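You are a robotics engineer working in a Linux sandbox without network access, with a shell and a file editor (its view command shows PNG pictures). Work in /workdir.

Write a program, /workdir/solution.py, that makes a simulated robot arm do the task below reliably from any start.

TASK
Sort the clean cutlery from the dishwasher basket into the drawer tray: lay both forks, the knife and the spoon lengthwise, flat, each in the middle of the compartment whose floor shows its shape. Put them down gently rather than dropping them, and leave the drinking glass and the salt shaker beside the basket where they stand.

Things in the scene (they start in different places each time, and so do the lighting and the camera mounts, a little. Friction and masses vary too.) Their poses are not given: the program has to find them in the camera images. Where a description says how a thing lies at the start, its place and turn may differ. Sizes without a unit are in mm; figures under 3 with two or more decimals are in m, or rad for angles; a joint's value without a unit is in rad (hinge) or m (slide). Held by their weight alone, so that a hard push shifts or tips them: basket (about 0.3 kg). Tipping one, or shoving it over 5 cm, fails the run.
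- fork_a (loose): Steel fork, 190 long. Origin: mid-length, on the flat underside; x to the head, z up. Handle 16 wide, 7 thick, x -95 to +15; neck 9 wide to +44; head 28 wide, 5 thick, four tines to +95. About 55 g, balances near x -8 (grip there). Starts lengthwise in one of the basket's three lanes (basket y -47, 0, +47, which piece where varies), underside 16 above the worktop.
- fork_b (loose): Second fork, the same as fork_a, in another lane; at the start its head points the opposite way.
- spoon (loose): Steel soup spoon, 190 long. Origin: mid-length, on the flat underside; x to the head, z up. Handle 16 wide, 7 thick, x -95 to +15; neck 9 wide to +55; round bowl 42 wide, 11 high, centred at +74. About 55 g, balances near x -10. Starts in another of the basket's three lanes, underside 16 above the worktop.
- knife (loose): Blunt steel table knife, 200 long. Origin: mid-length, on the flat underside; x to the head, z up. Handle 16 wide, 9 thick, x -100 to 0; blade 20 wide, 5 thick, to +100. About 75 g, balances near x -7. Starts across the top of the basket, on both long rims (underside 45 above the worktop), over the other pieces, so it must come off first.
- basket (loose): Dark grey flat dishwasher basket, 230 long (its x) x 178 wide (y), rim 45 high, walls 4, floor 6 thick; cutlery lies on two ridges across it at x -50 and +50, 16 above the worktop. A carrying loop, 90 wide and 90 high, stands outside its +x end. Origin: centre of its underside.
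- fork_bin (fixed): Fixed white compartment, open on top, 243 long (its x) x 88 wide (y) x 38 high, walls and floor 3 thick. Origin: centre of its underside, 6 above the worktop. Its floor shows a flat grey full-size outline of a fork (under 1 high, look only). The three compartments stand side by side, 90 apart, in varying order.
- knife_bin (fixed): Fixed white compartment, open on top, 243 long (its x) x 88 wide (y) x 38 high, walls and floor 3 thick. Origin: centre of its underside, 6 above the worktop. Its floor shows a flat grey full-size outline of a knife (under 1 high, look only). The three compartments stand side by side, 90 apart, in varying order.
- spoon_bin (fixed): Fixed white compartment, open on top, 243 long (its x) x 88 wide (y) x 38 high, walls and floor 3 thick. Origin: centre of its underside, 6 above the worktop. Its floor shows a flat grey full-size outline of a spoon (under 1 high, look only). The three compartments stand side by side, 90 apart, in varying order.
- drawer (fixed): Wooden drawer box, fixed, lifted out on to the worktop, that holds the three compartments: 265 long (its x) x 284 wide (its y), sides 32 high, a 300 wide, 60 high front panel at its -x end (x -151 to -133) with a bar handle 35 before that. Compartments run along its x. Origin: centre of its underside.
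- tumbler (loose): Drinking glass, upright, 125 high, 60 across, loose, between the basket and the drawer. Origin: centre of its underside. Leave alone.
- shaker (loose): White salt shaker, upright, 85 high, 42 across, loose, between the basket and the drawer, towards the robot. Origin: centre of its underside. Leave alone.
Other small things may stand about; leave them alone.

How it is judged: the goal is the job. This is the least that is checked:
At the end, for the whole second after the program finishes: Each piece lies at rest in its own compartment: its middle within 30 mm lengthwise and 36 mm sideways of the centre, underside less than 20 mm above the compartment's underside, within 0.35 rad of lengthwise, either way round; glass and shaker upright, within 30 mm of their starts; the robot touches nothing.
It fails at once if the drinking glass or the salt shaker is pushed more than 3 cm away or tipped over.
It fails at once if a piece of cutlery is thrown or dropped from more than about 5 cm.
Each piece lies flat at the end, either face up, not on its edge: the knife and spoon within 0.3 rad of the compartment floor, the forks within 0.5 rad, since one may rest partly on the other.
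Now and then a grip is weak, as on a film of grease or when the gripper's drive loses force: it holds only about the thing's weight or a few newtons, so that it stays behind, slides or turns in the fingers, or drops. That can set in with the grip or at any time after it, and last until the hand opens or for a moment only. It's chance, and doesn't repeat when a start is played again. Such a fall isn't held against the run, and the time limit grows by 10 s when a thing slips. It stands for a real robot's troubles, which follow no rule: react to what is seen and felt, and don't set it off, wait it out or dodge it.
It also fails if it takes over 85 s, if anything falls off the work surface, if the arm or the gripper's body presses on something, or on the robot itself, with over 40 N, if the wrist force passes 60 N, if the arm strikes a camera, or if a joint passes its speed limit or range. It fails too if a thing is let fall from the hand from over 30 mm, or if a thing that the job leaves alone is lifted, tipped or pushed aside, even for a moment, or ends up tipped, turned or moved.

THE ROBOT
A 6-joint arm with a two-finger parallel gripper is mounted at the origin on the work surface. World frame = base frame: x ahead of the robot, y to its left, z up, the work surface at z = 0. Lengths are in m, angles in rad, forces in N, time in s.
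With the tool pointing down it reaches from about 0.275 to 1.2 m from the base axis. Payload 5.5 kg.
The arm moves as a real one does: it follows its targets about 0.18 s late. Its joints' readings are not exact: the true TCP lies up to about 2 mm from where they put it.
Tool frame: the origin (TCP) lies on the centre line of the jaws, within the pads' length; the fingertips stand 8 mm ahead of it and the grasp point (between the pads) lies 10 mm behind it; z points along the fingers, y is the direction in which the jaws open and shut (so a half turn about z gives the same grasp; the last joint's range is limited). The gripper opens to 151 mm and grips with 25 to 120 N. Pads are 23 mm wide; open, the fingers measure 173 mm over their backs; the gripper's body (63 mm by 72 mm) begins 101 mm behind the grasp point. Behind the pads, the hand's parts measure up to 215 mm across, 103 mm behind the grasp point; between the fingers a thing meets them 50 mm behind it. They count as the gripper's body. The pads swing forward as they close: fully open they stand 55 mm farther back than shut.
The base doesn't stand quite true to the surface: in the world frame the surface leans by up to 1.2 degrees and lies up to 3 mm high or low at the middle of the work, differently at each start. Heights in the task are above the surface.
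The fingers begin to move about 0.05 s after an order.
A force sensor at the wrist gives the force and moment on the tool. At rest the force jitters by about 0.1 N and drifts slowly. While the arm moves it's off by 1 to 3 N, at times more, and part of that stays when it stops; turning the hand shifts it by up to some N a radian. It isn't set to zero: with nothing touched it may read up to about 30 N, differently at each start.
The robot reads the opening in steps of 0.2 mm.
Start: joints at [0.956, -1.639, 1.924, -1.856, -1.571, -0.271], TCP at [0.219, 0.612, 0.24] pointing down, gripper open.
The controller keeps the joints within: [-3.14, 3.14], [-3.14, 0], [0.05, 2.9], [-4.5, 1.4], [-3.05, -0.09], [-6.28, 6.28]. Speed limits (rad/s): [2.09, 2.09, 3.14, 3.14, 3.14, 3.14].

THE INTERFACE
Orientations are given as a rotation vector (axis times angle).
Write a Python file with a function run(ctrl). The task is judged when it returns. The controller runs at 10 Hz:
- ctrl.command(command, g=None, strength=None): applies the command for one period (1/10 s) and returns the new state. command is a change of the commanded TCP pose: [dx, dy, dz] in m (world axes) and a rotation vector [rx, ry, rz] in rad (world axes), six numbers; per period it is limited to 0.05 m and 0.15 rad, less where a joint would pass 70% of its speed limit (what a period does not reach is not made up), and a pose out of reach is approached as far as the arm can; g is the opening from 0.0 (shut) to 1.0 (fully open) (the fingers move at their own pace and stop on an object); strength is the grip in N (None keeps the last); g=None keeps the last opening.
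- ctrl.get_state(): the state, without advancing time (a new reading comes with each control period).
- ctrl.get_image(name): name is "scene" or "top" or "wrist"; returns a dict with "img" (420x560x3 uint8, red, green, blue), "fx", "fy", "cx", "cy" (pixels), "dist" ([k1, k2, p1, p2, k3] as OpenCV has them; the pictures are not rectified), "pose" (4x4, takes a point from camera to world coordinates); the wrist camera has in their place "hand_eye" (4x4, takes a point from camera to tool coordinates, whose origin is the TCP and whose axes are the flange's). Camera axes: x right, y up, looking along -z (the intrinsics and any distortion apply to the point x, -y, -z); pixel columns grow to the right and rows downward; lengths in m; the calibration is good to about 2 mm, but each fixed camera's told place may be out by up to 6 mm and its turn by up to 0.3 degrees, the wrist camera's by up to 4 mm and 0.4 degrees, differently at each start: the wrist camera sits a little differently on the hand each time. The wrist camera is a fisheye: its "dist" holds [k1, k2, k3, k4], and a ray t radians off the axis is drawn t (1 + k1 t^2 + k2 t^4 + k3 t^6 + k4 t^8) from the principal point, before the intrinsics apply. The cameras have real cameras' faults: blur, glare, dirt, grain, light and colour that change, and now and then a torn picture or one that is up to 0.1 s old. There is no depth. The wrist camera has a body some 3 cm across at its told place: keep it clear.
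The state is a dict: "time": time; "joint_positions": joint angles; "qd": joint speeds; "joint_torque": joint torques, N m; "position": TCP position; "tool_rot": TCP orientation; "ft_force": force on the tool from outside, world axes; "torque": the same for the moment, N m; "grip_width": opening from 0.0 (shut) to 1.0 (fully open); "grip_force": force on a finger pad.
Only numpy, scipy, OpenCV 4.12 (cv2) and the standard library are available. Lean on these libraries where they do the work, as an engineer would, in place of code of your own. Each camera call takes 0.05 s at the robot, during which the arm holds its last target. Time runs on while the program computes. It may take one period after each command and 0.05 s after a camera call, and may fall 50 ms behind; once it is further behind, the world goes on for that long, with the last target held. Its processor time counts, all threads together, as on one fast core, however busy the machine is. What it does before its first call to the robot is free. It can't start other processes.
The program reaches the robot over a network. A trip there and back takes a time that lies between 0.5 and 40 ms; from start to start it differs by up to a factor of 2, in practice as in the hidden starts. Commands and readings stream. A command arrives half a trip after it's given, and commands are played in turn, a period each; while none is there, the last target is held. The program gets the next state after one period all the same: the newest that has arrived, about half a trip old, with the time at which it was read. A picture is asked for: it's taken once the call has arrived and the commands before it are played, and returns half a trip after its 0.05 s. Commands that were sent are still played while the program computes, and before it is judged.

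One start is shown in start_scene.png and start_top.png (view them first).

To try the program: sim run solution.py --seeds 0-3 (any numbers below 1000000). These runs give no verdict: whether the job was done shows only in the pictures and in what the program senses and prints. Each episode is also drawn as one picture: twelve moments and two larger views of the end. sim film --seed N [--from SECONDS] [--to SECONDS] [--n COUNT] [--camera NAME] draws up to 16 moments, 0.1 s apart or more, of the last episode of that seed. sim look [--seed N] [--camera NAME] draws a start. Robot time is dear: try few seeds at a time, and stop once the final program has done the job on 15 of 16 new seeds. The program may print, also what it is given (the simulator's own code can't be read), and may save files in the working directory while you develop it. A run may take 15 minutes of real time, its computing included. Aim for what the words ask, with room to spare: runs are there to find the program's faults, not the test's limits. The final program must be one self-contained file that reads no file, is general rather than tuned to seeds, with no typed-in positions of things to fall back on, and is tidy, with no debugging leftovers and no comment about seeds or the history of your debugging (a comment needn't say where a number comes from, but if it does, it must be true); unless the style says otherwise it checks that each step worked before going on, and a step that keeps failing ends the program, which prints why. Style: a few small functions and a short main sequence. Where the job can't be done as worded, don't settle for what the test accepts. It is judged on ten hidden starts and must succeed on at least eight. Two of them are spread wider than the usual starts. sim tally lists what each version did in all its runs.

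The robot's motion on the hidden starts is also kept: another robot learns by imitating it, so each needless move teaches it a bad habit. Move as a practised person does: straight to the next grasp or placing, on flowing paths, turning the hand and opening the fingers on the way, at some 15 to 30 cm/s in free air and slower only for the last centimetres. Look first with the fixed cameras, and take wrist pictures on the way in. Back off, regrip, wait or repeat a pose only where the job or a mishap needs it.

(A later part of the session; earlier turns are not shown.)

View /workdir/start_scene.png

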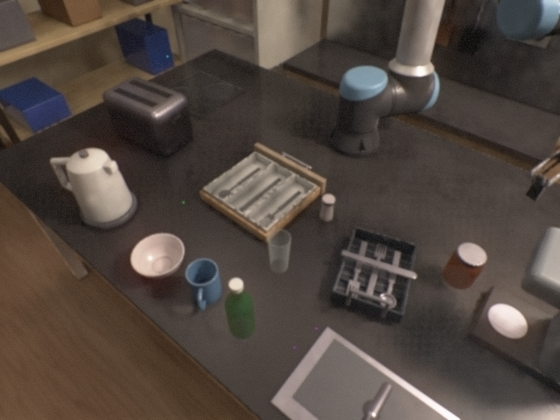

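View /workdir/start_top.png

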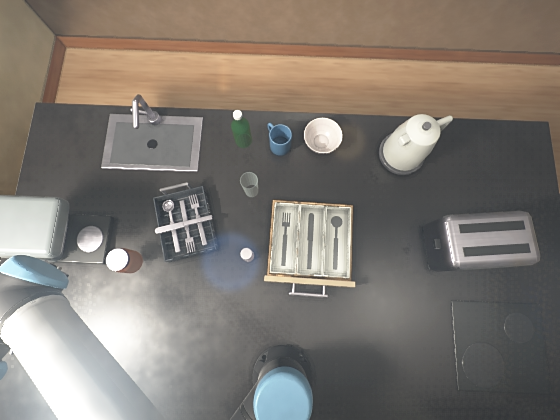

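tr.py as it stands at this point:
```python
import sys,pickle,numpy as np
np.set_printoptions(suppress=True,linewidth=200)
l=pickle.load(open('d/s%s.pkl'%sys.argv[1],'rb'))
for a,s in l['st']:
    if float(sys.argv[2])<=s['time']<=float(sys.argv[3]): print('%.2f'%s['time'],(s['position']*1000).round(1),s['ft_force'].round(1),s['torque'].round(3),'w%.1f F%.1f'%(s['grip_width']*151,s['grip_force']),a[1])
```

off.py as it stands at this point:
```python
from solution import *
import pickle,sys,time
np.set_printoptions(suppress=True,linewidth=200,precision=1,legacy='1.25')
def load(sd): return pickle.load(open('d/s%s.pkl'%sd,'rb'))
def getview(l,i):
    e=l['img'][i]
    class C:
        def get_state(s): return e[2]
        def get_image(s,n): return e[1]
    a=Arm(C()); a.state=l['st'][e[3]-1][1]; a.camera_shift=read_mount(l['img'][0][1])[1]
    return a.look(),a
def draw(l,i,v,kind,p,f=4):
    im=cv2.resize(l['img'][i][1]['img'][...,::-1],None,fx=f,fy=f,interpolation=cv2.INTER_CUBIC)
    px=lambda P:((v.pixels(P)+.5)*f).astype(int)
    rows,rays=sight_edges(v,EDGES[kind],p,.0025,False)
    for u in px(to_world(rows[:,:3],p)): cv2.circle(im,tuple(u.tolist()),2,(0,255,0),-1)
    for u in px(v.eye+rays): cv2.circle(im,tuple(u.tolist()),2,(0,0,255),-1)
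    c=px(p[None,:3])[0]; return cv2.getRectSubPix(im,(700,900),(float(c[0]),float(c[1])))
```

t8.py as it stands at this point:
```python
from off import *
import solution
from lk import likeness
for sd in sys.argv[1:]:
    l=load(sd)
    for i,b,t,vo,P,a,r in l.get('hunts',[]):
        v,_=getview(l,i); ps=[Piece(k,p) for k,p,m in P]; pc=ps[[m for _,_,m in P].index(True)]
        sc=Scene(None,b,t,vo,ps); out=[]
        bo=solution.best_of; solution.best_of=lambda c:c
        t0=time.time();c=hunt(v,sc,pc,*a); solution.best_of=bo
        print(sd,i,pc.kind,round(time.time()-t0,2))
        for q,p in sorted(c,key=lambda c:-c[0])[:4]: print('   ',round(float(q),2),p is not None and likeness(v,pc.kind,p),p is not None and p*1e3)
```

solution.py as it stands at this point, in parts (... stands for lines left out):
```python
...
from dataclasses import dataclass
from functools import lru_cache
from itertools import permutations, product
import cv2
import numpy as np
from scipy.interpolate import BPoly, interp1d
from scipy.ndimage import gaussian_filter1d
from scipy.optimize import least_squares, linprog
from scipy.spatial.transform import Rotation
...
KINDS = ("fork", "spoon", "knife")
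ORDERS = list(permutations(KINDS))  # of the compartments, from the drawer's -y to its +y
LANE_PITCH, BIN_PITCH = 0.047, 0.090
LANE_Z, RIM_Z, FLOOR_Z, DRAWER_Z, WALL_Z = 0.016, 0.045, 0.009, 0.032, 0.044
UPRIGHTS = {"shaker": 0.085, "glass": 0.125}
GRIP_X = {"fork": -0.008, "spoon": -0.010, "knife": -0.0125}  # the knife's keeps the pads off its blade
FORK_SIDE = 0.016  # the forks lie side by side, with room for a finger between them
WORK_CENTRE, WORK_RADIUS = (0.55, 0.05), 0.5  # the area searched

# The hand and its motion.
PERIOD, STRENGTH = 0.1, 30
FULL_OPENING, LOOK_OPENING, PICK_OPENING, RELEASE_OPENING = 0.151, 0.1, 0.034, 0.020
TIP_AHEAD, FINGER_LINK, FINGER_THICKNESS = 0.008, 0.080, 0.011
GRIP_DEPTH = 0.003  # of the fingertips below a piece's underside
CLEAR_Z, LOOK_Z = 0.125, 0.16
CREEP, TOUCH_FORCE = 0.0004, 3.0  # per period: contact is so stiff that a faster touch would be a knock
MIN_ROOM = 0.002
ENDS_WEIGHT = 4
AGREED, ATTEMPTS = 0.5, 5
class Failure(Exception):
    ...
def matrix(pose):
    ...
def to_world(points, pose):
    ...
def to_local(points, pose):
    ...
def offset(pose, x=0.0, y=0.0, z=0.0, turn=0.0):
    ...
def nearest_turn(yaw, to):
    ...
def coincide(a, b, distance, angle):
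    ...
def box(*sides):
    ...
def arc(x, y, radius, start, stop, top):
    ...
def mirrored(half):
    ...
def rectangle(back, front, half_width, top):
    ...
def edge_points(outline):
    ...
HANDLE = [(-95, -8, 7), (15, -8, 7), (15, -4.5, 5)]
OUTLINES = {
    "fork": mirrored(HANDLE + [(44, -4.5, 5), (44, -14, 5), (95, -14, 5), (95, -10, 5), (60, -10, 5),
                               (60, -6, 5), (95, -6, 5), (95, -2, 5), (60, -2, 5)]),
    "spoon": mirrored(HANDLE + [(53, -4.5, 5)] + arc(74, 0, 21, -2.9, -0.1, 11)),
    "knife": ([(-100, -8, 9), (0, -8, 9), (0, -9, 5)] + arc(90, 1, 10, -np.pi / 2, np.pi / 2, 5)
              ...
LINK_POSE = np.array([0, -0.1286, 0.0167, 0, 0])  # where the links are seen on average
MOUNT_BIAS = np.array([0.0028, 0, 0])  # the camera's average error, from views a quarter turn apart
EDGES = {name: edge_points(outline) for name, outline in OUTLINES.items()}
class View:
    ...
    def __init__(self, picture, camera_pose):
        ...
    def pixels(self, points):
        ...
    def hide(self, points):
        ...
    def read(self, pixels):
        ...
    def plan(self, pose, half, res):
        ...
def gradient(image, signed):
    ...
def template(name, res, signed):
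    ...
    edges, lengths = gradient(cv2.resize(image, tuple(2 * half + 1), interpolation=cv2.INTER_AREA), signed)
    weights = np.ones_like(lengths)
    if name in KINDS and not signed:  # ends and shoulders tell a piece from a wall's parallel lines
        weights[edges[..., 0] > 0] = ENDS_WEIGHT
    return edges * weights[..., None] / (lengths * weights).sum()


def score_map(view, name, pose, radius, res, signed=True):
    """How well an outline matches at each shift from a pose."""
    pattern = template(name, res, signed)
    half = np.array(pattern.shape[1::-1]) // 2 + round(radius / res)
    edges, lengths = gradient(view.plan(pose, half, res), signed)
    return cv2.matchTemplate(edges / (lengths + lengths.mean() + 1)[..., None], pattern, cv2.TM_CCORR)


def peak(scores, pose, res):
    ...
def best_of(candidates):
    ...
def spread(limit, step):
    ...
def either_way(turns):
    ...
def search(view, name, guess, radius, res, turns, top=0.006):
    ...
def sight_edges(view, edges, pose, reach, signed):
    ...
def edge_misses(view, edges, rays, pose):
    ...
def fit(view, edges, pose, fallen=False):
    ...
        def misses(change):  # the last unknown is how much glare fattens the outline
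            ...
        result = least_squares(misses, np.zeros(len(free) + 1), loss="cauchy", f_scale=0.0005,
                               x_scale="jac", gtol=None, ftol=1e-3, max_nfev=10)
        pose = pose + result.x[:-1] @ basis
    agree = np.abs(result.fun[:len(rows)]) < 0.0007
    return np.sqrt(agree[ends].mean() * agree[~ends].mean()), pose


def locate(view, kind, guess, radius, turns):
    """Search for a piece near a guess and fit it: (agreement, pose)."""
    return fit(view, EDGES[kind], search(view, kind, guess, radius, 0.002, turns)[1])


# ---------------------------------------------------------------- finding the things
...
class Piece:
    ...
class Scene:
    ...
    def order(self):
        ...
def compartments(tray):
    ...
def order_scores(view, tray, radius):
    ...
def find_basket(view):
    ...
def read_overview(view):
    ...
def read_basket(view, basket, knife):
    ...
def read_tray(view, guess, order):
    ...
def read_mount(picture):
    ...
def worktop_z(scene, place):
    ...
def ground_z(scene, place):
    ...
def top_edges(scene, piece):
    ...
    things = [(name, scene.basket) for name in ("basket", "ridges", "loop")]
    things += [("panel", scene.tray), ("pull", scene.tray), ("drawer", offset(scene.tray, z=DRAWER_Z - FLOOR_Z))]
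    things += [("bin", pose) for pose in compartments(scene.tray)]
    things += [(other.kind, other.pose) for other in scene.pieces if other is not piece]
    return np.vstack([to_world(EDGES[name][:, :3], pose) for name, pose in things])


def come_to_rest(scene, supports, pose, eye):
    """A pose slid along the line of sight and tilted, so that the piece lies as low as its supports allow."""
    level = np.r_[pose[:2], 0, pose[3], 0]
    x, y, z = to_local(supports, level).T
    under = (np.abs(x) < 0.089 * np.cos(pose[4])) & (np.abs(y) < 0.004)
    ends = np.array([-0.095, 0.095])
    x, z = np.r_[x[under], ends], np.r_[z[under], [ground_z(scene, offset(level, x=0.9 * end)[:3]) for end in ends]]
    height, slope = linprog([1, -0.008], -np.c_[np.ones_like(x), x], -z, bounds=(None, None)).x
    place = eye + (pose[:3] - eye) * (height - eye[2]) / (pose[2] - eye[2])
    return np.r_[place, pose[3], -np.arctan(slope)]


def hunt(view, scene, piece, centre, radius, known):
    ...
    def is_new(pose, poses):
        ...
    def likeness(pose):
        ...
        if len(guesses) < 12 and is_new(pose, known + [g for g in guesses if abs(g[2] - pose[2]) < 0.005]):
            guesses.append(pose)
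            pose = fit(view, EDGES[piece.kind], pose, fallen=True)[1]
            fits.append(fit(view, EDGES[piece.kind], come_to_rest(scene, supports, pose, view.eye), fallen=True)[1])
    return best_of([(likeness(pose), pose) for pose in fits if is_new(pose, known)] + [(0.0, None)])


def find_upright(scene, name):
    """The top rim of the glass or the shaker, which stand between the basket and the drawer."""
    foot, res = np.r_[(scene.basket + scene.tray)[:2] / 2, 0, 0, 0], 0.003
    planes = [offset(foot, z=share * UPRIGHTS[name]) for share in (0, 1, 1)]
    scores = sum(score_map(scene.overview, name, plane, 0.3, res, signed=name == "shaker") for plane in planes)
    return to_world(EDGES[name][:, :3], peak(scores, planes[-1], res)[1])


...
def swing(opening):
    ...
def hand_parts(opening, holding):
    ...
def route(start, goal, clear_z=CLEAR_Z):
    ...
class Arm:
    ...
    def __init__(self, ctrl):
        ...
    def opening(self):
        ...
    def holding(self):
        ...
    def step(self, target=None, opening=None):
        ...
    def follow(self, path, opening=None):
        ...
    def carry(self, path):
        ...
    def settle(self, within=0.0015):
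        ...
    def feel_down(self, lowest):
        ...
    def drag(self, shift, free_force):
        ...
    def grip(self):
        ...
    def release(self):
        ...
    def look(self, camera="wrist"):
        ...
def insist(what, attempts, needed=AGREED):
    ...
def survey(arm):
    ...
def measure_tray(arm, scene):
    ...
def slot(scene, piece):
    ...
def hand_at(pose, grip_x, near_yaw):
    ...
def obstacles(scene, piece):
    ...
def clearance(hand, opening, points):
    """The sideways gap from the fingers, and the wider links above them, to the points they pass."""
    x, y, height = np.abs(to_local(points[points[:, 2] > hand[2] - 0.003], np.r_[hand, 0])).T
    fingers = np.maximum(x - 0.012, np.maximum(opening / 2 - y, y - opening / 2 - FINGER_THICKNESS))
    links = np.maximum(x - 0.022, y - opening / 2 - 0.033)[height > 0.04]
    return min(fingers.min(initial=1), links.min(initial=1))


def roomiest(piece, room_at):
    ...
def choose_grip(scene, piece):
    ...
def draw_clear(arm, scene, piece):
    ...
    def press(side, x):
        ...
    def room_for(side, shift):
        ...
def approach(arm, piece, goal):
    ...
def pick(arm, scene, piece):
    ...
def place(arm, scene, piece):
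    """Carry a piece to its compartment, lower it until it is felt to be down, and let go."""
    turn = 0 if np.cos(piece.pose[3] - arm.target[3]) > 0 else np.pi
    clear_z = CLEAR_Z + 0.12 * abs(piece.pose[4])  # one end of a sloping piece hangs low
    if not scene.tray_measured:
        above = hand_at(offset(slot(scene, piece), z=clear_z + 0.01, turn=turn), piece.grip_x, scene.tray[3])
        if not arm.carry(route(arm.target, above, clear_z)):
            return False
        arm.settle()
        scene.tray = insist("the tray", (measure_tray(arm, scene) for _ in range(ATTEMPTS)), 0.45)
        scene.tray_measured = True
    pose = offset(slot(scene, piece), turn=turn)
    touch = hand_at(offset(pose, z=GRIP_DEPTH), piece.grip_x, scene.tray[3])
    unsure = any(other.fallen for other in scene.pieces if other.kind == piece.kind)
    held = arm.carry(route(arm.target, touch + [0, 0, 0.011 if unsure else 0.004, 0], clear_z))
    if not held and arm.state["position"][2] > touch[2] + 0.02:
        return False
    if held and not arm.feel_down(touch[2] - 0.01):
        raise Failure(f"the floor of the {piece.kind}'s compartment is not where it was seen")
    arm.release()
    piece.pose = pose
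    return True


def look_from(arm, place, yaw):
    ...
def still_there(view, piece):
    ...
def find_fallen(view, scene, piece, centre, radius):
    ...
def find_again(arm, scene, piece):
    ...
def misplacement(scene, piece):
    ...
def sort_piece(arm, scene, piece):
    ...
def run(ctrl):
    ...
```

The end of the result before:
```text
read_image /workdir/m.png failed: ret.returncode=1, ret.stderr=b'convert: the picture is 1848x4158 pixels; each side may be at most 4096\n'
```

```bash
cd /workdir; python3 -c "
import cv2,numpy as np
m=cv2.imread('m.png'); t=[m[r*462:(r+1)*462,c*616:(c+1)*616] for r in range(9) for c in range(3)]
k=[0,1,2,7,8,9,10,12,15,16,17,23]; t=[t[i] for i in k]
cv2.imwrite('m.png',np.vstack([np.hstack(t[i:i+3]) for i in range(0,12,3)]))"; python3 tr.py 13 14.3 16; python3 tr.py 13 25.5 28.2;  python3 tr.py 14 6.2 7.2; grep -A14 "seed 14" out.txt
```

View /workdir/m.png

View /workdir/pics/film_42_14.png

```text
14.38 [492.1 154.7  70.4] [-0.8 34.9  9.4] [ 0.155  0.261 -0.929] w34.0 F0.0 None
14.48 [491.7 154.4  54.7] [-1.9 34.8  8.6] [ 0.149  0.268 -0.925] w34.0 F0.0 None
14.58 [491.4 154.2  41.9] [-1.3 34.5  8.5] [ 0.138  0.248 -0.918] w34.0 F0.0 None
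14.68 [491.2 154.   32.4] [-1.7 34.4  8.4] [ 0.126  0.26  -0.915] w34.0 F0.0 None
14.78 [491.1 154.   26.5] [-1.4 34.5  8.9] [ 0.141  0.259 -0.917] w34.0 F0.0 None
14.88 [491.1 153.9  23.6] [-2.  34.5  9.1] [ 0.146  0.259 -0.921] w34.0 F0.0 None
14.98 [491.1 153.9  22.5] [-1.9 34.7  9.4] [ 0.143  0.254 -0.916] w31.3 F0.0 0.0
15.08 [491.2 153.9  22.2] [-2.8 34.7 12. ] [ 0.248  0.355 -0.916] w15.6 F2.4 0.0
15.18 [491.6 153.9  22.5] [-4.1 35.  18.4] [ 0.231  1.24  -0.93 ] w13.7 F29.9 0.0
15.28 [491.6 153.9  22.5] [-1.5 34.5 13. ] [ 0.111  0.212 -0.922] w13.7 F30.0 None
15.38 [491.1 153.9  23.4] [-1.8 34.8  8.4] [ 0.151  0.275 -0.921] w15.4 F7.1 None
15.48 [491.  153.9  27.8] [-1.5 35.3  8.4] [ 0.174  0.243 -0.921] w15.9 F1.6 None
15.58 [491.  153.9  36.7] [-1.7 34.6  8.2] [ 0.141  0.253 -0.92 ] w9.2 F0.0 None
15.68 [491.3 153.9  50. ] [-1.3 34.6 10.5] [ 0.139  0.259 -0.912] w0.0 F0.0 None
15.78 [491.7 153.9  61.1] [-1.  34.6  9.9] [ 0.141  0.239 -0.922] w0.0 F0.0 None
15.88 [491.4 153.9  69.2] [-1.5 34.5  9.1] [ 0.146  0.259 -0.912] w0.0 F0.0 None
15.98 [491.2 153.9  78.8] [-1.7 34.8  8.3] [ 0.146  0.263 -0.91 ] w0.0 F0.0 None
25.58 [563.4 -77.9  27.7] [-2.3 34.5  9.4] [ 0.053  0.278 -1.028] w-0.0 F0.0 None
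25.68 [563.4 -78.   27.3] [-2.  34.4  9.4] [ 0.053  0.284 -1.019] w0.0 F0.0 None
25.78 [563.4 -78.   26.9] [-2.1 34.6  9.6] [ 0.045  0.279 -1.012] w0.0 F0.0 None
25.88 [563.4 -78.   26.5] [-2.1 35.   9.6] [ 0.058  0.289 -1.024] w-0.0 F0.0 None
25.98 [563.4 -78.   26.1] [-2.1 34.9  9.5] [ 0.062  0.28  -1.029] w0.0 F0.0 None
26.08 [563.4 -78.   25.7] [-2.3 34.7  9.3] [ 0.044  0.284 -1.018] w0.0 F0.0 None
26.18 [563.4 -78.   25.3] [-2.2 34.7  9.7] [ 0.05   0.28  -1.024] w0.0 F0.0 None
26.28 [563.4 -77.9  24.9] [-2.3 34.7  9.6] [ 0.055  0.284 -1.028] w0.0 F0.0 None
26.38 [563.4 -78.   24.5] [-2.3 34.9  9.6] [ 0.051  0.279 -1.024] w0.0 F0.0 None
26.48 [563.4 -78.   24.1] [-2.2 35.   9.6] [ 0.057  0.288 -1.026] w-0.0 F0.0 None
26.58 [563.4 -78.   23.7] [-2.3 34.7  9.6] [ 0.045  0.29  -1.027] w0.0 F0.0 None
26.68 [563.4 -78.   23.3] [-2.2 34.6  9.4] [ 0.05   0.275 -1.016] w0.0 F0.0 None
26.78 [563.4 -78.   22.9] [-2.6 34.9 10.4] [ 0.101  0.326 -1.029] w0.0 F0.5 None
26.88 [563.6 -78.1  22.7] [-4.5 35.8 18.1] [ 0.511  1.208 -1.021] w0.0 F4.3 None
26.98 [563.9 -78.3  22.7] [-5.8 36.9 24.1] [ 0.881  1.757 -1.019] w0.0 F7.2 None
27.08 [564.1 -78.9  22.6] [-4.2 38.7 25.6] [ 1.697  1.161 -1.025] w0.0 F7.8 None
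27.18 [564.2 -80.1  22.6] [-2.1 38.7 23.5] [ 1.674  0.376 -1.052] w0.0 F6.9 None
27.28 [564.2 -81.7  22.6] [-1.4 38.3 22.6] [ 1.552  0.201 -1.056] w0.0 F6.5 None
27.38 [564.1 -83.5  22.6] [-1.6 38.3 22. ] [ 1.479  0.18  -1.061] w0.0 F6.3 None
27.48 [564.  -85.2  22.6] [-1.4 38.2 21.7] [ 1.438  0.174 -1.066] w0.0 F6.2 None
27.58 [563.8 -86.9  22.6] [-1.4 37.8 21.7] [ 1.403  0.174 -1.061] w0.0 F6.0 None
27.68 [563.7 -88.7  22.6] [-1.6 37.7 21.4] [ 1.384  0.189 -1.062] w0.0 F5.9 None
27.78 [563.6 -90.4  22.6] [-1.7 37.7 21. ] [ 1.328  0.192 -1.06 ] w0.0 F5.8 None
27.88 [563.5 -91.4  22.7] [-1.  36.9 18. ] [ 0.932 -0.078 -1.06 ] w0.0 F4.2 None
27.98 [562.6 -91.7  23.4] [-2.  34.8  8.9] [ 0.048  0.315 -1.025] w0.0 F0.0 None
28.08 [562.3 -91.8  27.4] [-2.  34.6  8.1] [ 0.048  0.287 -1.016] w0.0 F0.0 None
28.18 [562.3 -91.8  35.9] [-3.3 34.2  7.7] [ 0.054  0.283 -1.017] w-0.0 F0.0 None
6.29 [542.8  89.9 167.9] [ 9.   8.1 -5.8] [-0.091 -0.009 -0.193] w15.1 F30.0 None
6.39 [541.1  71.1 167.6] [ 9.5  7.3 -5.1] [-0.094  0.003 -0.211] w15.1 F30.0 None
6.49 [539.5  52.3 167. ] [ 9.5  7.9 -4.7] [-0.122  0.004 -0.216] w17.6 F9.7 0.125
6.59 [537.8  33.5 166.1] [ 9.   7.3 -4.8] [-0.116  0.004 -0.224] w18.9 F4.6 None
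6.69 [536.2  14.7 165. ] [ 9.6  8.1 -4.5] [-0.124  0.    -0.236] w16.6 F20.1 0
6.79 [534.5  -4.1 163.6] [ 9.5  7.9 -6.8] [-0.136  0.019 -0.241] w15.1 F30.0 None
6.89 [532.9 -22.8 162.1] [ 9.   7.4 -6.1] [-0.123  0.016 -0.24 ] w15.1 F30.0 None
6.99 [531.2 -41.6 160.3] [ 7.9  8.2 -4.7] [-0.145  0.034 -0.24 ] w15.1 F30.0 None
7.09 [529.6 -60.2 158.4] [ 8.6  7.4 -5.2] [-0.17   0.044 -0.241] w15.1 F30.0 None
7.19 [528.  -78.3 156.5] [ 9.8  6.5 -5.2] [-0.22   0.049 -0.238] w15.1 F30.0 None
seed 14: ran (32.49 s, 0.42 s of it while the program computed)
  peaks (forces smoothed over 0.04 s; joint_speed as a share of its limit): {'wrist_N': 23.86, 'joint_speed': 0.27}
  printed:
        0.1 read_mount (0.72, array([ 4.5, -1.7,  0.9]))
        0.4 read_overview (0.61, array([0.35, 0.42, 0.39, 0.4 , 0.56, 0.49], dtype=float32))
        3.2 locate ('knife', 0.98, array([  4.2,   7.9,  -0. , -24.7,   0. ]))
        3.2 read_basket (0.81, -1.2)
       INJECT at [541.1  71.1 167.6]
        7.9 read_tray (0.88, array([ 544.1,  -51.1,   10.8, -102.7,    0. ]))
            touch True dz -1.4 crept 11.2 w 15.1 F 32.7 SLIP
       14.4 locate ('fork', 0.79, array([ 1.4,  0.6, -3.6,  8.2,  0. ]))
            touch True dz -1.1 crept 6.0 w 13.7 F 39.1 
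       22.1 locate ('fork', 0.82, array([ 1.6,  2.2, -6.3, -3.9,  0. ]))
       24.9 locate ('spoon', 0.85, array([ 2.2,  0.7, -4.8,  0.4,  0. ]))
            touch True dz -0.8 crept 5.6 w 13.4 F 34.4 
--
seed 14 drawn, picture: /workdir/pics/film_42_14.png
seed 15 drawn, picture: /workdir/pics/film_42_15.png
seed 16 drawn, picture: /workdir/pics/film_42_16.png
4 run
```

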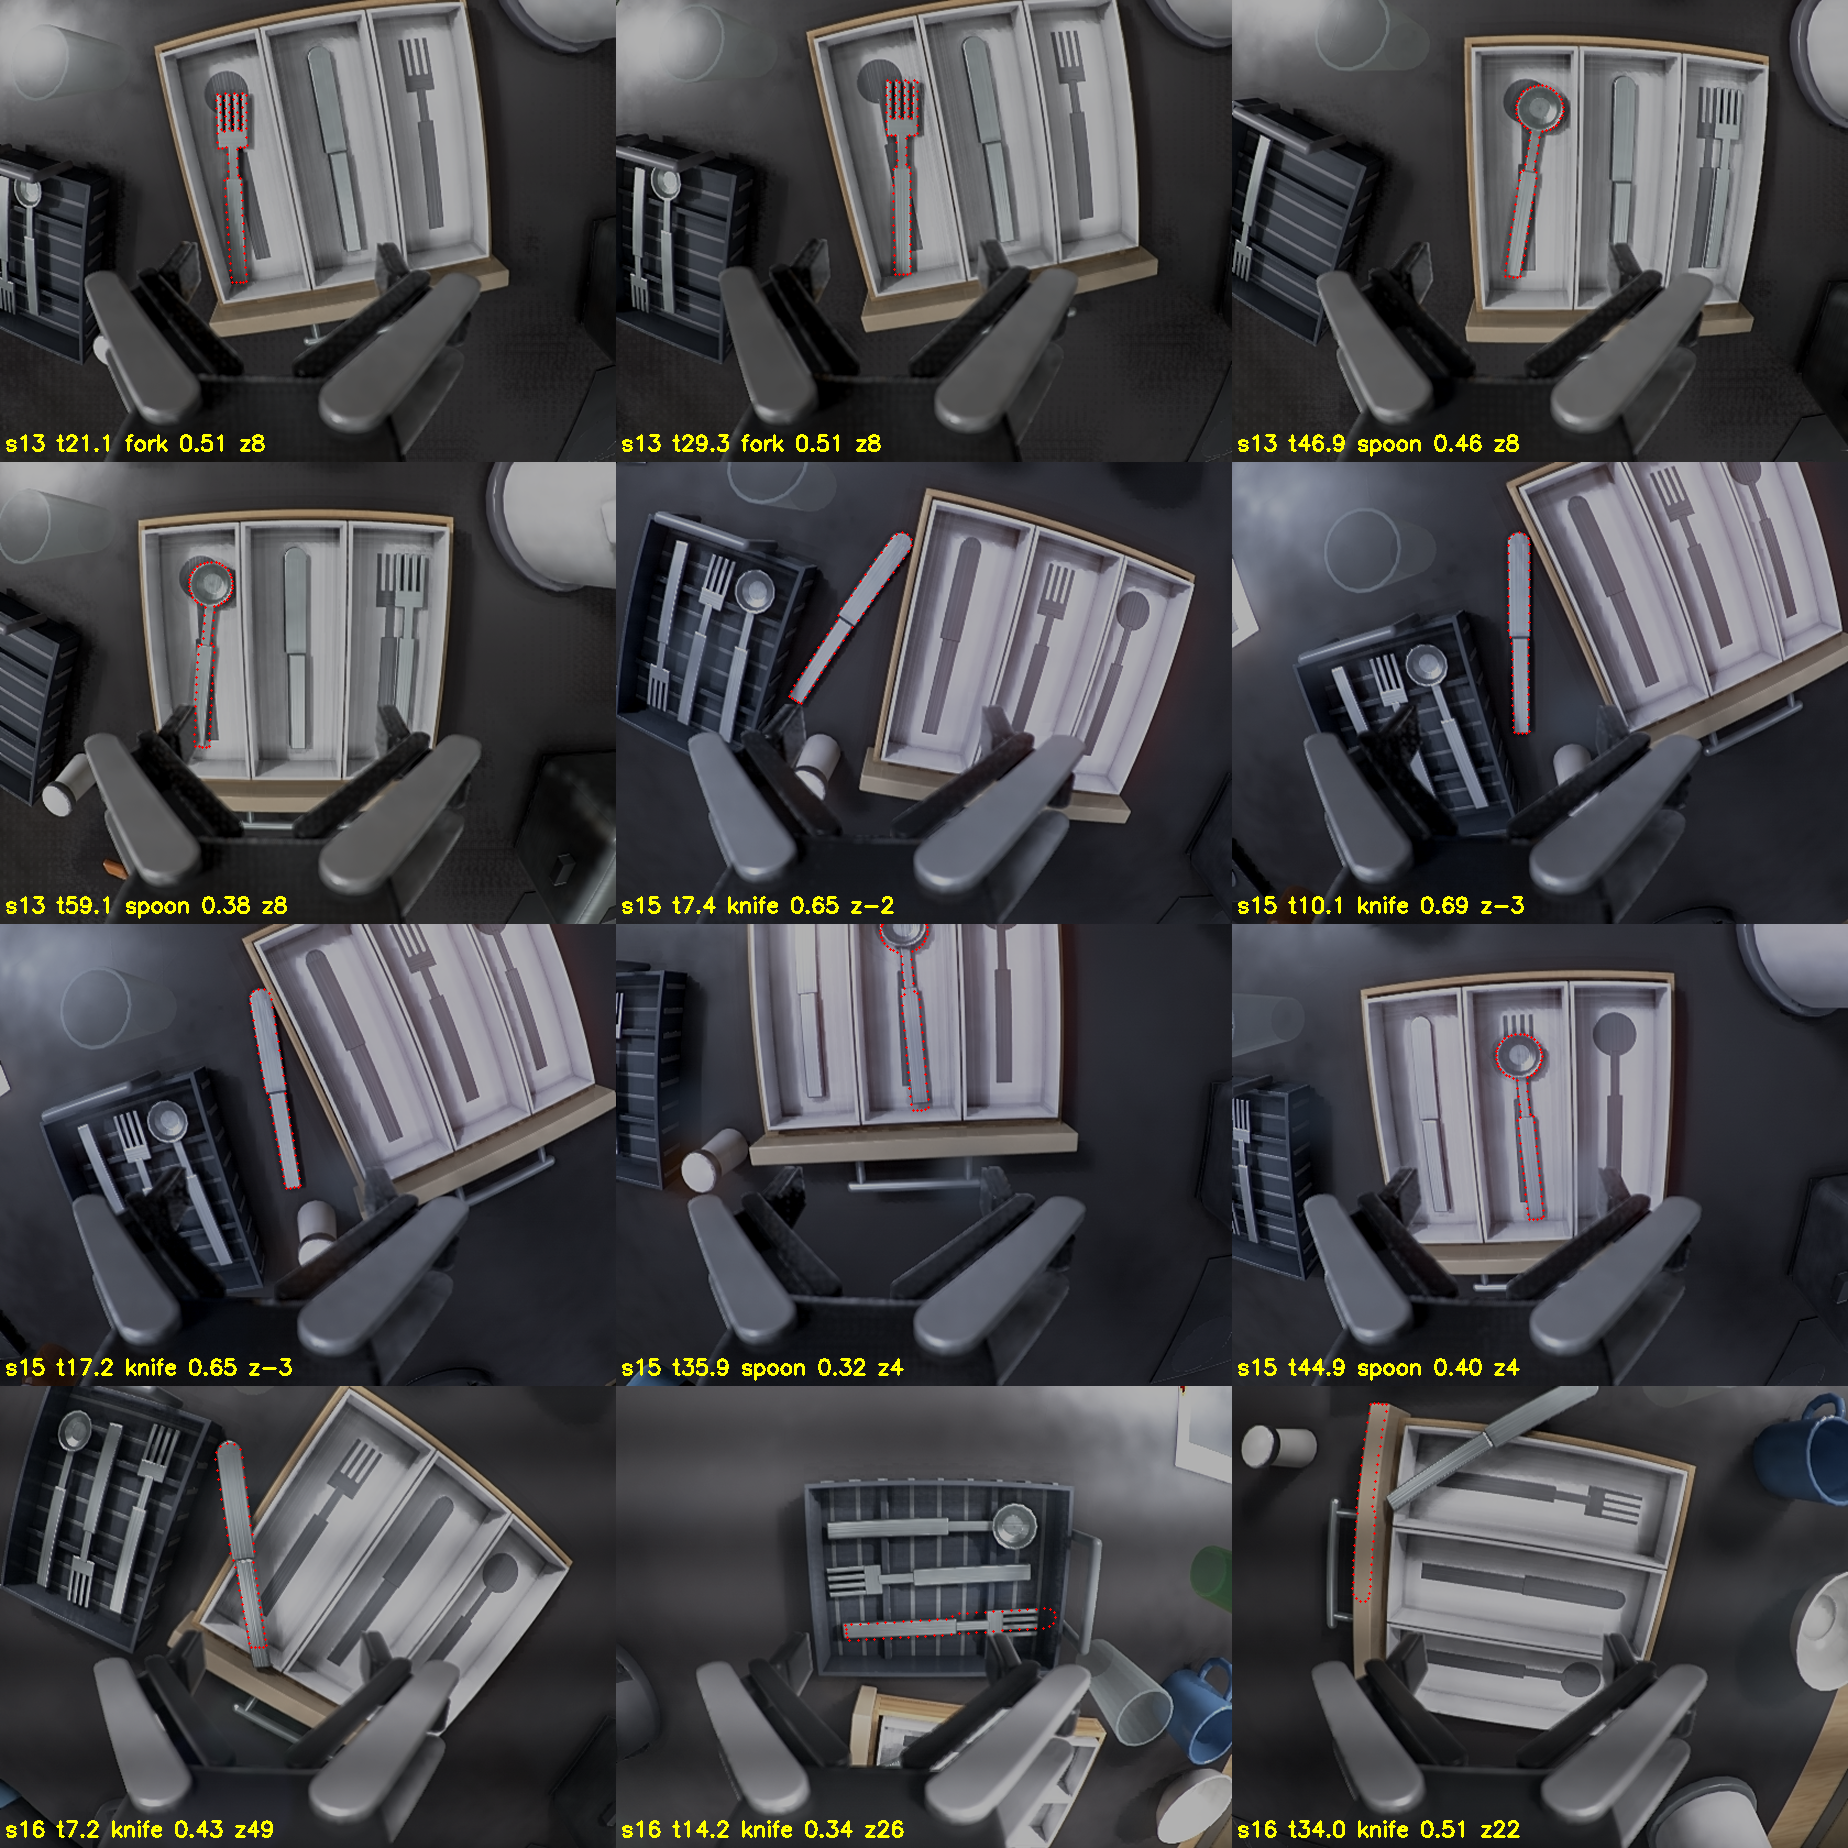

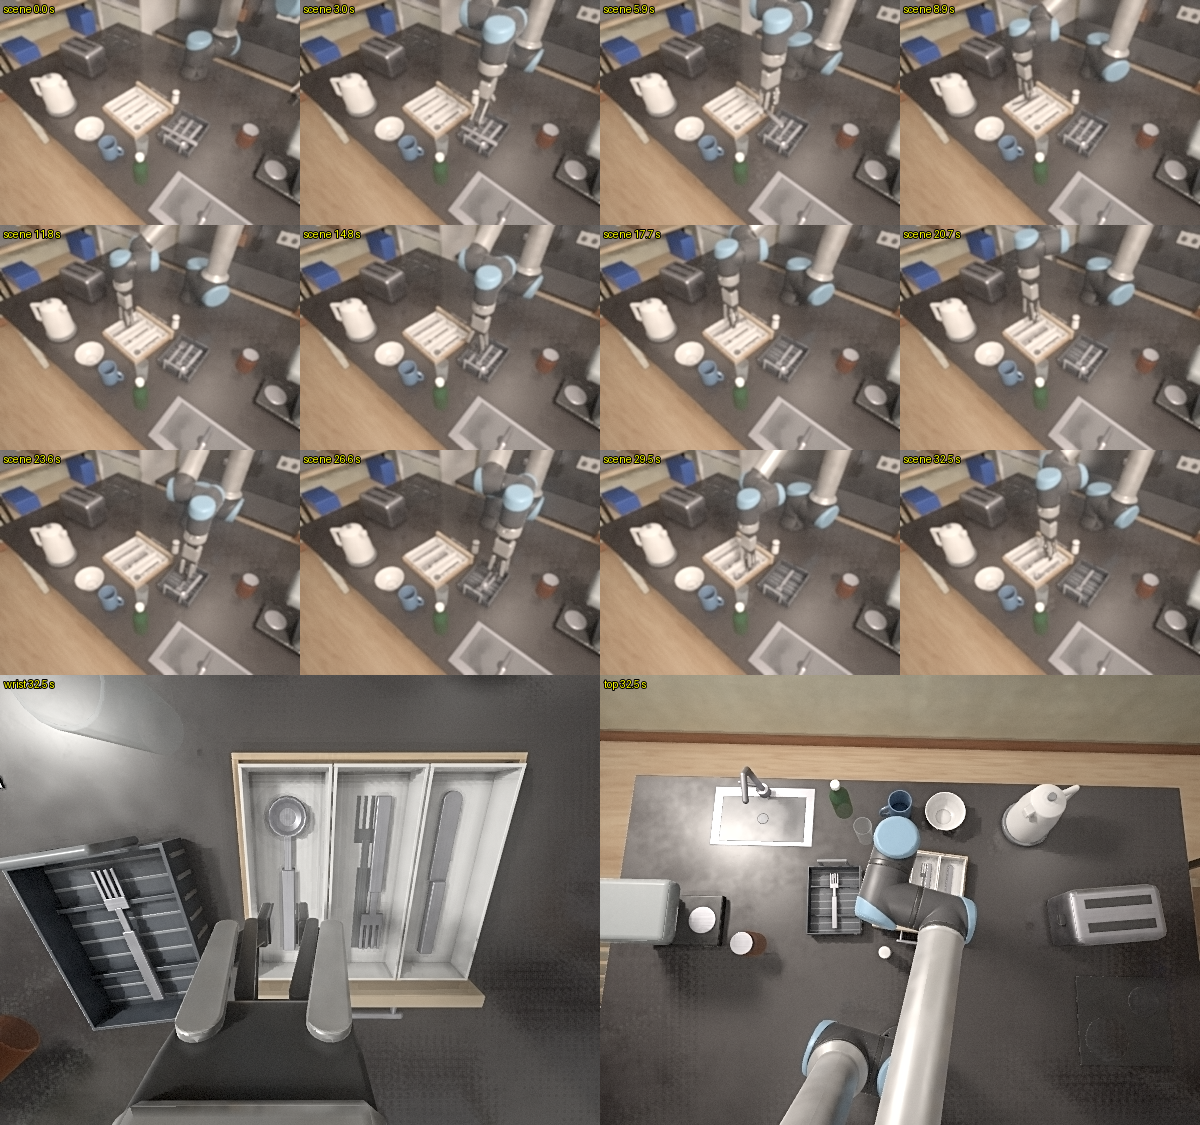

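```bash
cd /workdir; python3 - <<'E'
s=open('solution.py').read()
def rep(a,b):
    global s
    assert s.count(a)==1,a
    s=s.replace(a,b)
def between(a,b,new):
    global s
    i=s.index(a);j=s.index(b,i); s=s[:i]+new+s[j:]
rep("0.151, 0.1, 0.034, 0.020","0.151, 0.1, 0.032, 0.020")
rep("[height > 0.04]","[height > 0.046]")
rep('''    if not held and arm.state["position"][2] > touch[2] + 0.02:
        return False
''','''    if not held and np.linalg.norm(arm.state["position"] - touch[:3]) > 0.015:  # nearer, it is as good as down
        return False
''')
rep('''def score_map(''','''def edge_field(view, pose, half, res, signed):
    """The edge vectors on a plane, the clear ones of about unit length whatever their contrast."""
    edges, lengths = gradient(view.plan(pose, half, res), signed)
    return edges / (lengths + lengths.mean() + 1)[..., None]


def score_map(''')
rep('''    edges, lengths = gradient(view.plan(pose, half, res), signed)
    return cv2.matchTemplate(edges / (lengths + lengths.mean() + 1)[..., None], pattern, cv2.TM_CCORR)
''','''    return cv2.matchTemplate(edge_field(view, pose, half, res, signed), pattern, cv2.TM_CCORR)
''')
rep('''def locate(''','''def likeness(view, kind, pose):
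    """How clearly both the ends and the sides of a piece show at a pose, dark or bright: 0 to 1."""
    res, half, edges = 0.001, np.array([108, 28]), EDGES[kind]
    near = edges[:, None, :2] + spread(res, res)[:, None] * edges[:, None, 3:5]
    found = cv2.remap(edge_field(view, offset(pose, z=0.005), half, res, signed=False),
                      np.float32(near / res + half), None, cv2.INTER_NEAREST)
    doubled = 2 * np.arctan2(edges[:, 4], edges[:, 3])[:, None]
    match = (found[..., 0] * np.cos(doubled) + found[..., 1] * np.sin(doubled)).max(axis=1)
    ends, head = np.abs(edges[:, 3]) > 0.7, edges[:, 0] > 0.015
    parts = [match[ends].mean(), match[~ends & head].mean(), match[~ends & ~head].mean()]
    return np.cbrt(np.prod(np.maximum(parts, 0)))


def locate(''')
between("def come_to_rest(","def find_upright",'''def rests(scene, supports, pose, eye):
    """The ways a piece seen at a pose could lie: slid along the line of sight and tilted, as low as it can get.

    Whether an end just catches a wall, and which way the piece tips over one, are both tried.
    """
    level, ends, found = np.r_[pose[:2], 0, pose[3], 0], np.array([-0.09, 0.09]), []
    x, y, z = to_local(supports, level).T
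    ground = [ground_z(scene, offset(level, x=end)[:3]) for end in ends]
    for reach, balance in ((0.085, -0.008), (0.105, -0.02), (0.105, 0.004)):
        under = (np.abs(x) < reach) & (np.abs(y) < 0.004)
        arms = np.r_[x[under], ends]
        height, slope = linprog([1, balance], -np.c_[np.ones_like(arms), arms], -np.r_[z[under], ground],
                                bounds=(None, None)).x
        place = eye + (pose[:3] - eye) * (height - eye[2]) / (pose[2] - eye[2])
        if not any(abs(other[2] - height) < 0.002 and abs(np.tan(other[4]) + slope) < 0.03 for other in found):
            found.append(np.r_[place, pose[3], -np.arctan(slope)])
    return found


def hunt(view, scene, piece, centre, radius, known):
    """A fallen piece anywhere round a point, other than at the known poses: (likeness, pose)."""
    def is_new(pose, poses):
        return not any(coincide(pose, other, 0.008, 0.08) for other in poses)

    def refit(poses):
        fitted = [fit(view, EDGES[piece.kind], pose, fallen=True)[1] for pose in poses]
        return best_of((likeness(view, piece.kind, pose), pose) for pose in fitted)

    peaks, res = [], 0.0025
    for z, yaw in product((0.015, 0.042), np.arange(0, 2 * np.pi, 0.07)):
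        plane = np.r_[centre, z, yaw, 0]
        scores = score_map(view, piece.kind, plane, radius, res, signed=False)
        peaks += [peak(scores, plane, res) for _ in range(3)]
    guesses = []
    for _, top in sorted(peaks, key=lambda candidate: -candidate[0]):
        if len(guesses) < 12 and is_new(top, known + guesses):
            guesses.append(offset(top, z=-0.006))
    supports = top_edges(scene, piece)
    found = sorted((refit(rests(scene, supports, pose, view.eye)) for pose in guesses), key=lambda c: -c[0])
    found = [refit(rests(scene, supports, pose, view.eye)) for _, pose in found[:4]]
    return best_of([(score, pose) for score, pose in found if is_new(pose, known)] + [(0.0, None)])


''')
open('solution.py','w').write(s)
E
cat > t8.py <<'E'
from off import *
import solution
ims=[]
for sd in sys.argv[1:]:
    l=load(sd)
    for i,b,t,vo,P,a,r in l.get('hunts',[]):
        v,_=getview(l,i); ps=[Piece(k,p) for k,p,m in P]; pc=ps[[m for _,_,m in P].index(True)]
        sc=Scene(None,b,t,vo,ps); out=[]
        bo=solution.best_of; solution.best_of=lambda c:c if isinstance(c,list) else bo(c)
        t0=time.time();c=hunt(v,sc,pc,*a); solution.best_of=bo
        c=sorted(c,key=lambda c:-c[0])
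        print(sd,i,pc.kind,round(time.time()-t0,1),*[(round(float(q),2),(p*1e3).round().astype(int).tolist()) for q,p in c[:3] if p is not None])
E
python3 t8.py 10 11 12 13 15 16
```

```text
10 5 fork 1.6 (0.52, [519, -57, 9, 3061, 0]) (0.51, [519, -57, 9, 3061, 0])
10 6 fork 0.9 (0.0, [529, 9, 44, 3069, 0]) (0.0, [540, 19, 41, 3031, 104]) (0.0, [485, 9, 29, -35, -215])
10 7 fork 2.0 (0.41, [521, -57, 9, 3071, 0]) (0.35, [581, 188, 24, 6068, 0])
10 8 fork 1.0 (0.0, [622, -91, 42, 1608, -111]) (0.0, [627, -82, 32, 4726, 0]) (0.0, [624, -123, 9, 4696, 1])
11 5 spoon 2.1 (0.7, [478, -6, -4, 6170, 1]) (0.44, [453, -195, 6, 171, 3]) (0.33, [593, 195, 18, 2618, 0])
11 7 fork 1.9 (0.71, [599, 194, 11, 2333, 0]) (0.52, [598, 193, 11, 2367, 0])
12 5 fork 1.6 (0.82, [508, 125, 2, 474, 5]) (0.54, [507, 126, 2, 415, 4]) (0.4, [509, 122, 2, 572, 6])
12 7 fork 2.1 (0.74, [498, 376, 15, 3677, 0]) (0.74, [498, 376, 15, 3677, 0]) (0.5, [497, 377, 15, 3646, 0])
13 6 fork 2.1 (0.65, [572, -70, 8, 6217, 2]) (0.53, [572, -76, 25, 6, 182])
13 7 fork 2.2 (0.7, [572, -84, 8, 6209, 2]) (0.48, [572, -88, 8, 6160, 2])
13 10 spoon 2.1 (0.75, [589, -81, 8, -38, 2]) (0.48, [591, -97, 8, 146, 1]) (0.47, [587, -85, 8, 6174, 2])
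13 10 spoon 0.7 (0.74, [589, -81, 8, 6245, 2]) (0.53, [590, -94, 8, 145, 1]) (0.5, [594, -76, 8, 68, 1])
13 11 spoon 1.8 (0.57, [589, -80, 8, 6243, 2]) (0.29, [462, 148, 42, 4088, -175]) (0.29, [324, 121, 1, 6156, 2])
13 12 spoon 1.7 (0.68, [591, -82, 8, -38, 1]) (0.67, [591, -82, 8, 6244, 2]) (0.61, [592, -82, 8, -39, 2])
13 13 spoon 1.9 (0.32, [602, 160, 33, 1287, 158]) (0.25, [621, 160, 46, 4282, 0]) (0.1, [589, -37, 40, 5939, -419])
13 14 spoon 1.7 (0.65, [588, -81, 8, 6235, 2]) (0.57, [589, -84, 8, -9, 1]) (0.45, [589, -94, 8, 135, 1])
15 3 knife 1.9 (0.68, [566, 67, -2, 5927, 7]) (0.68, [566, 67, -2, 5927, 7]) (0.51, [563, 68, -2, 2812, -7])
15 4 knife 0.8 (0.78, [567, 68, -3, 5927, 8]) (0.64, [565, 68, -3, 2813, -8]) (0.37, [567, 77, -2, 2937, -6])
15 5 knife 1.7 (0.78, [562, 53, -3, 6076, 7]) (0.62, [560, 52, -3, 2956, -6]) (0.59, [565, -34, 5, 75, 2])
15 8 spoon 2.1 (0.72, [564, -129, 4, 125, 1]) (0.51, [588, -203, 3, 6247, 3]) (0.48, [590, -223, 3, 233, 0])
15 9 spoon 2.3 (0.47, [565, -131, 21, 133, 187]) (0.38, [432, -1, 55, 1837, 0]) (0.37, [440, 2, 55, 1945, 0])
15 10 spoon 2.1 (0.61, [562, -132, 4, 134, 1]) (0.47, [564, -121, 4, 8, 3]) (0.44, [562, -125, 4, -23, 3])
15 11 spoon 2.6 (0.39, [520, 253, 23, 3150, 0]) (0.38, [514, 219, 23, 6225, 0]) (0.31, [520, 259, 22, 72, -9])
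15 12 spoon 2.4 (0.72, [564, -129, 4, 127, 1]) (0.48, [589, -205, 3, 6262, 3]) (0.48, [589, -201, 3, 6214, 4])
16 3 knife 1.7 (0.63, [516, -91, 15, 3059, 4]) (0.53, [515, -90, 15, 3063, 4]) (0.47, [474, 33, 50, 613, 0])
16 5 knife 2.3 (0.52, [434, 201, 37, 3276, -108]) (0.49, [435, 198, 37, 118, 108]) (0.46, [446, 197, 23, 111, 70])
16 6 knife 2.6 (0.46, [433, 203, 37, 144, 108]) (0.46, [439, 198, 25, 129, -11])
16 8 knife 2.4 (0.47, [432, 248, 39, 137, 87]) (0.43, [430, 194, 25, 149, -6])
16 9 knife 2.4 (0.51, [439, 196, 23, 127, 70]) (0.51, [439, 197, 24, 125, 79]) (0.47, [430, 249, 39, 128, 87])
16 10 knife 2.4 (0.43, [445, 242, 29, 3240, 27]) (0.37, [417, 271, 19, 3233, 0]) (0.36, [436, 201, 26, 126, 0])
16 11 knife 2.5 (0.49, [463, 155, 26, 154, 0]) (0.42, [431, 241, 28, 43, -28]) (0.41, [441, 275, 29, 3226, -211])
16 12 knife 2.3 (0.63, [354, -24, 5, 4625, -8]) (0.54, [512, -90, 15, 3066, 3]) (0.0, [374, -37, 49, 1513, -453])
16 13 knife 1.0 (0.59, [376, -32, 6, 4636, -14]) (0.42, [378, -31, 6, 1499, 14]) (0.41, [384, -36, 67, 4538, 0])
```

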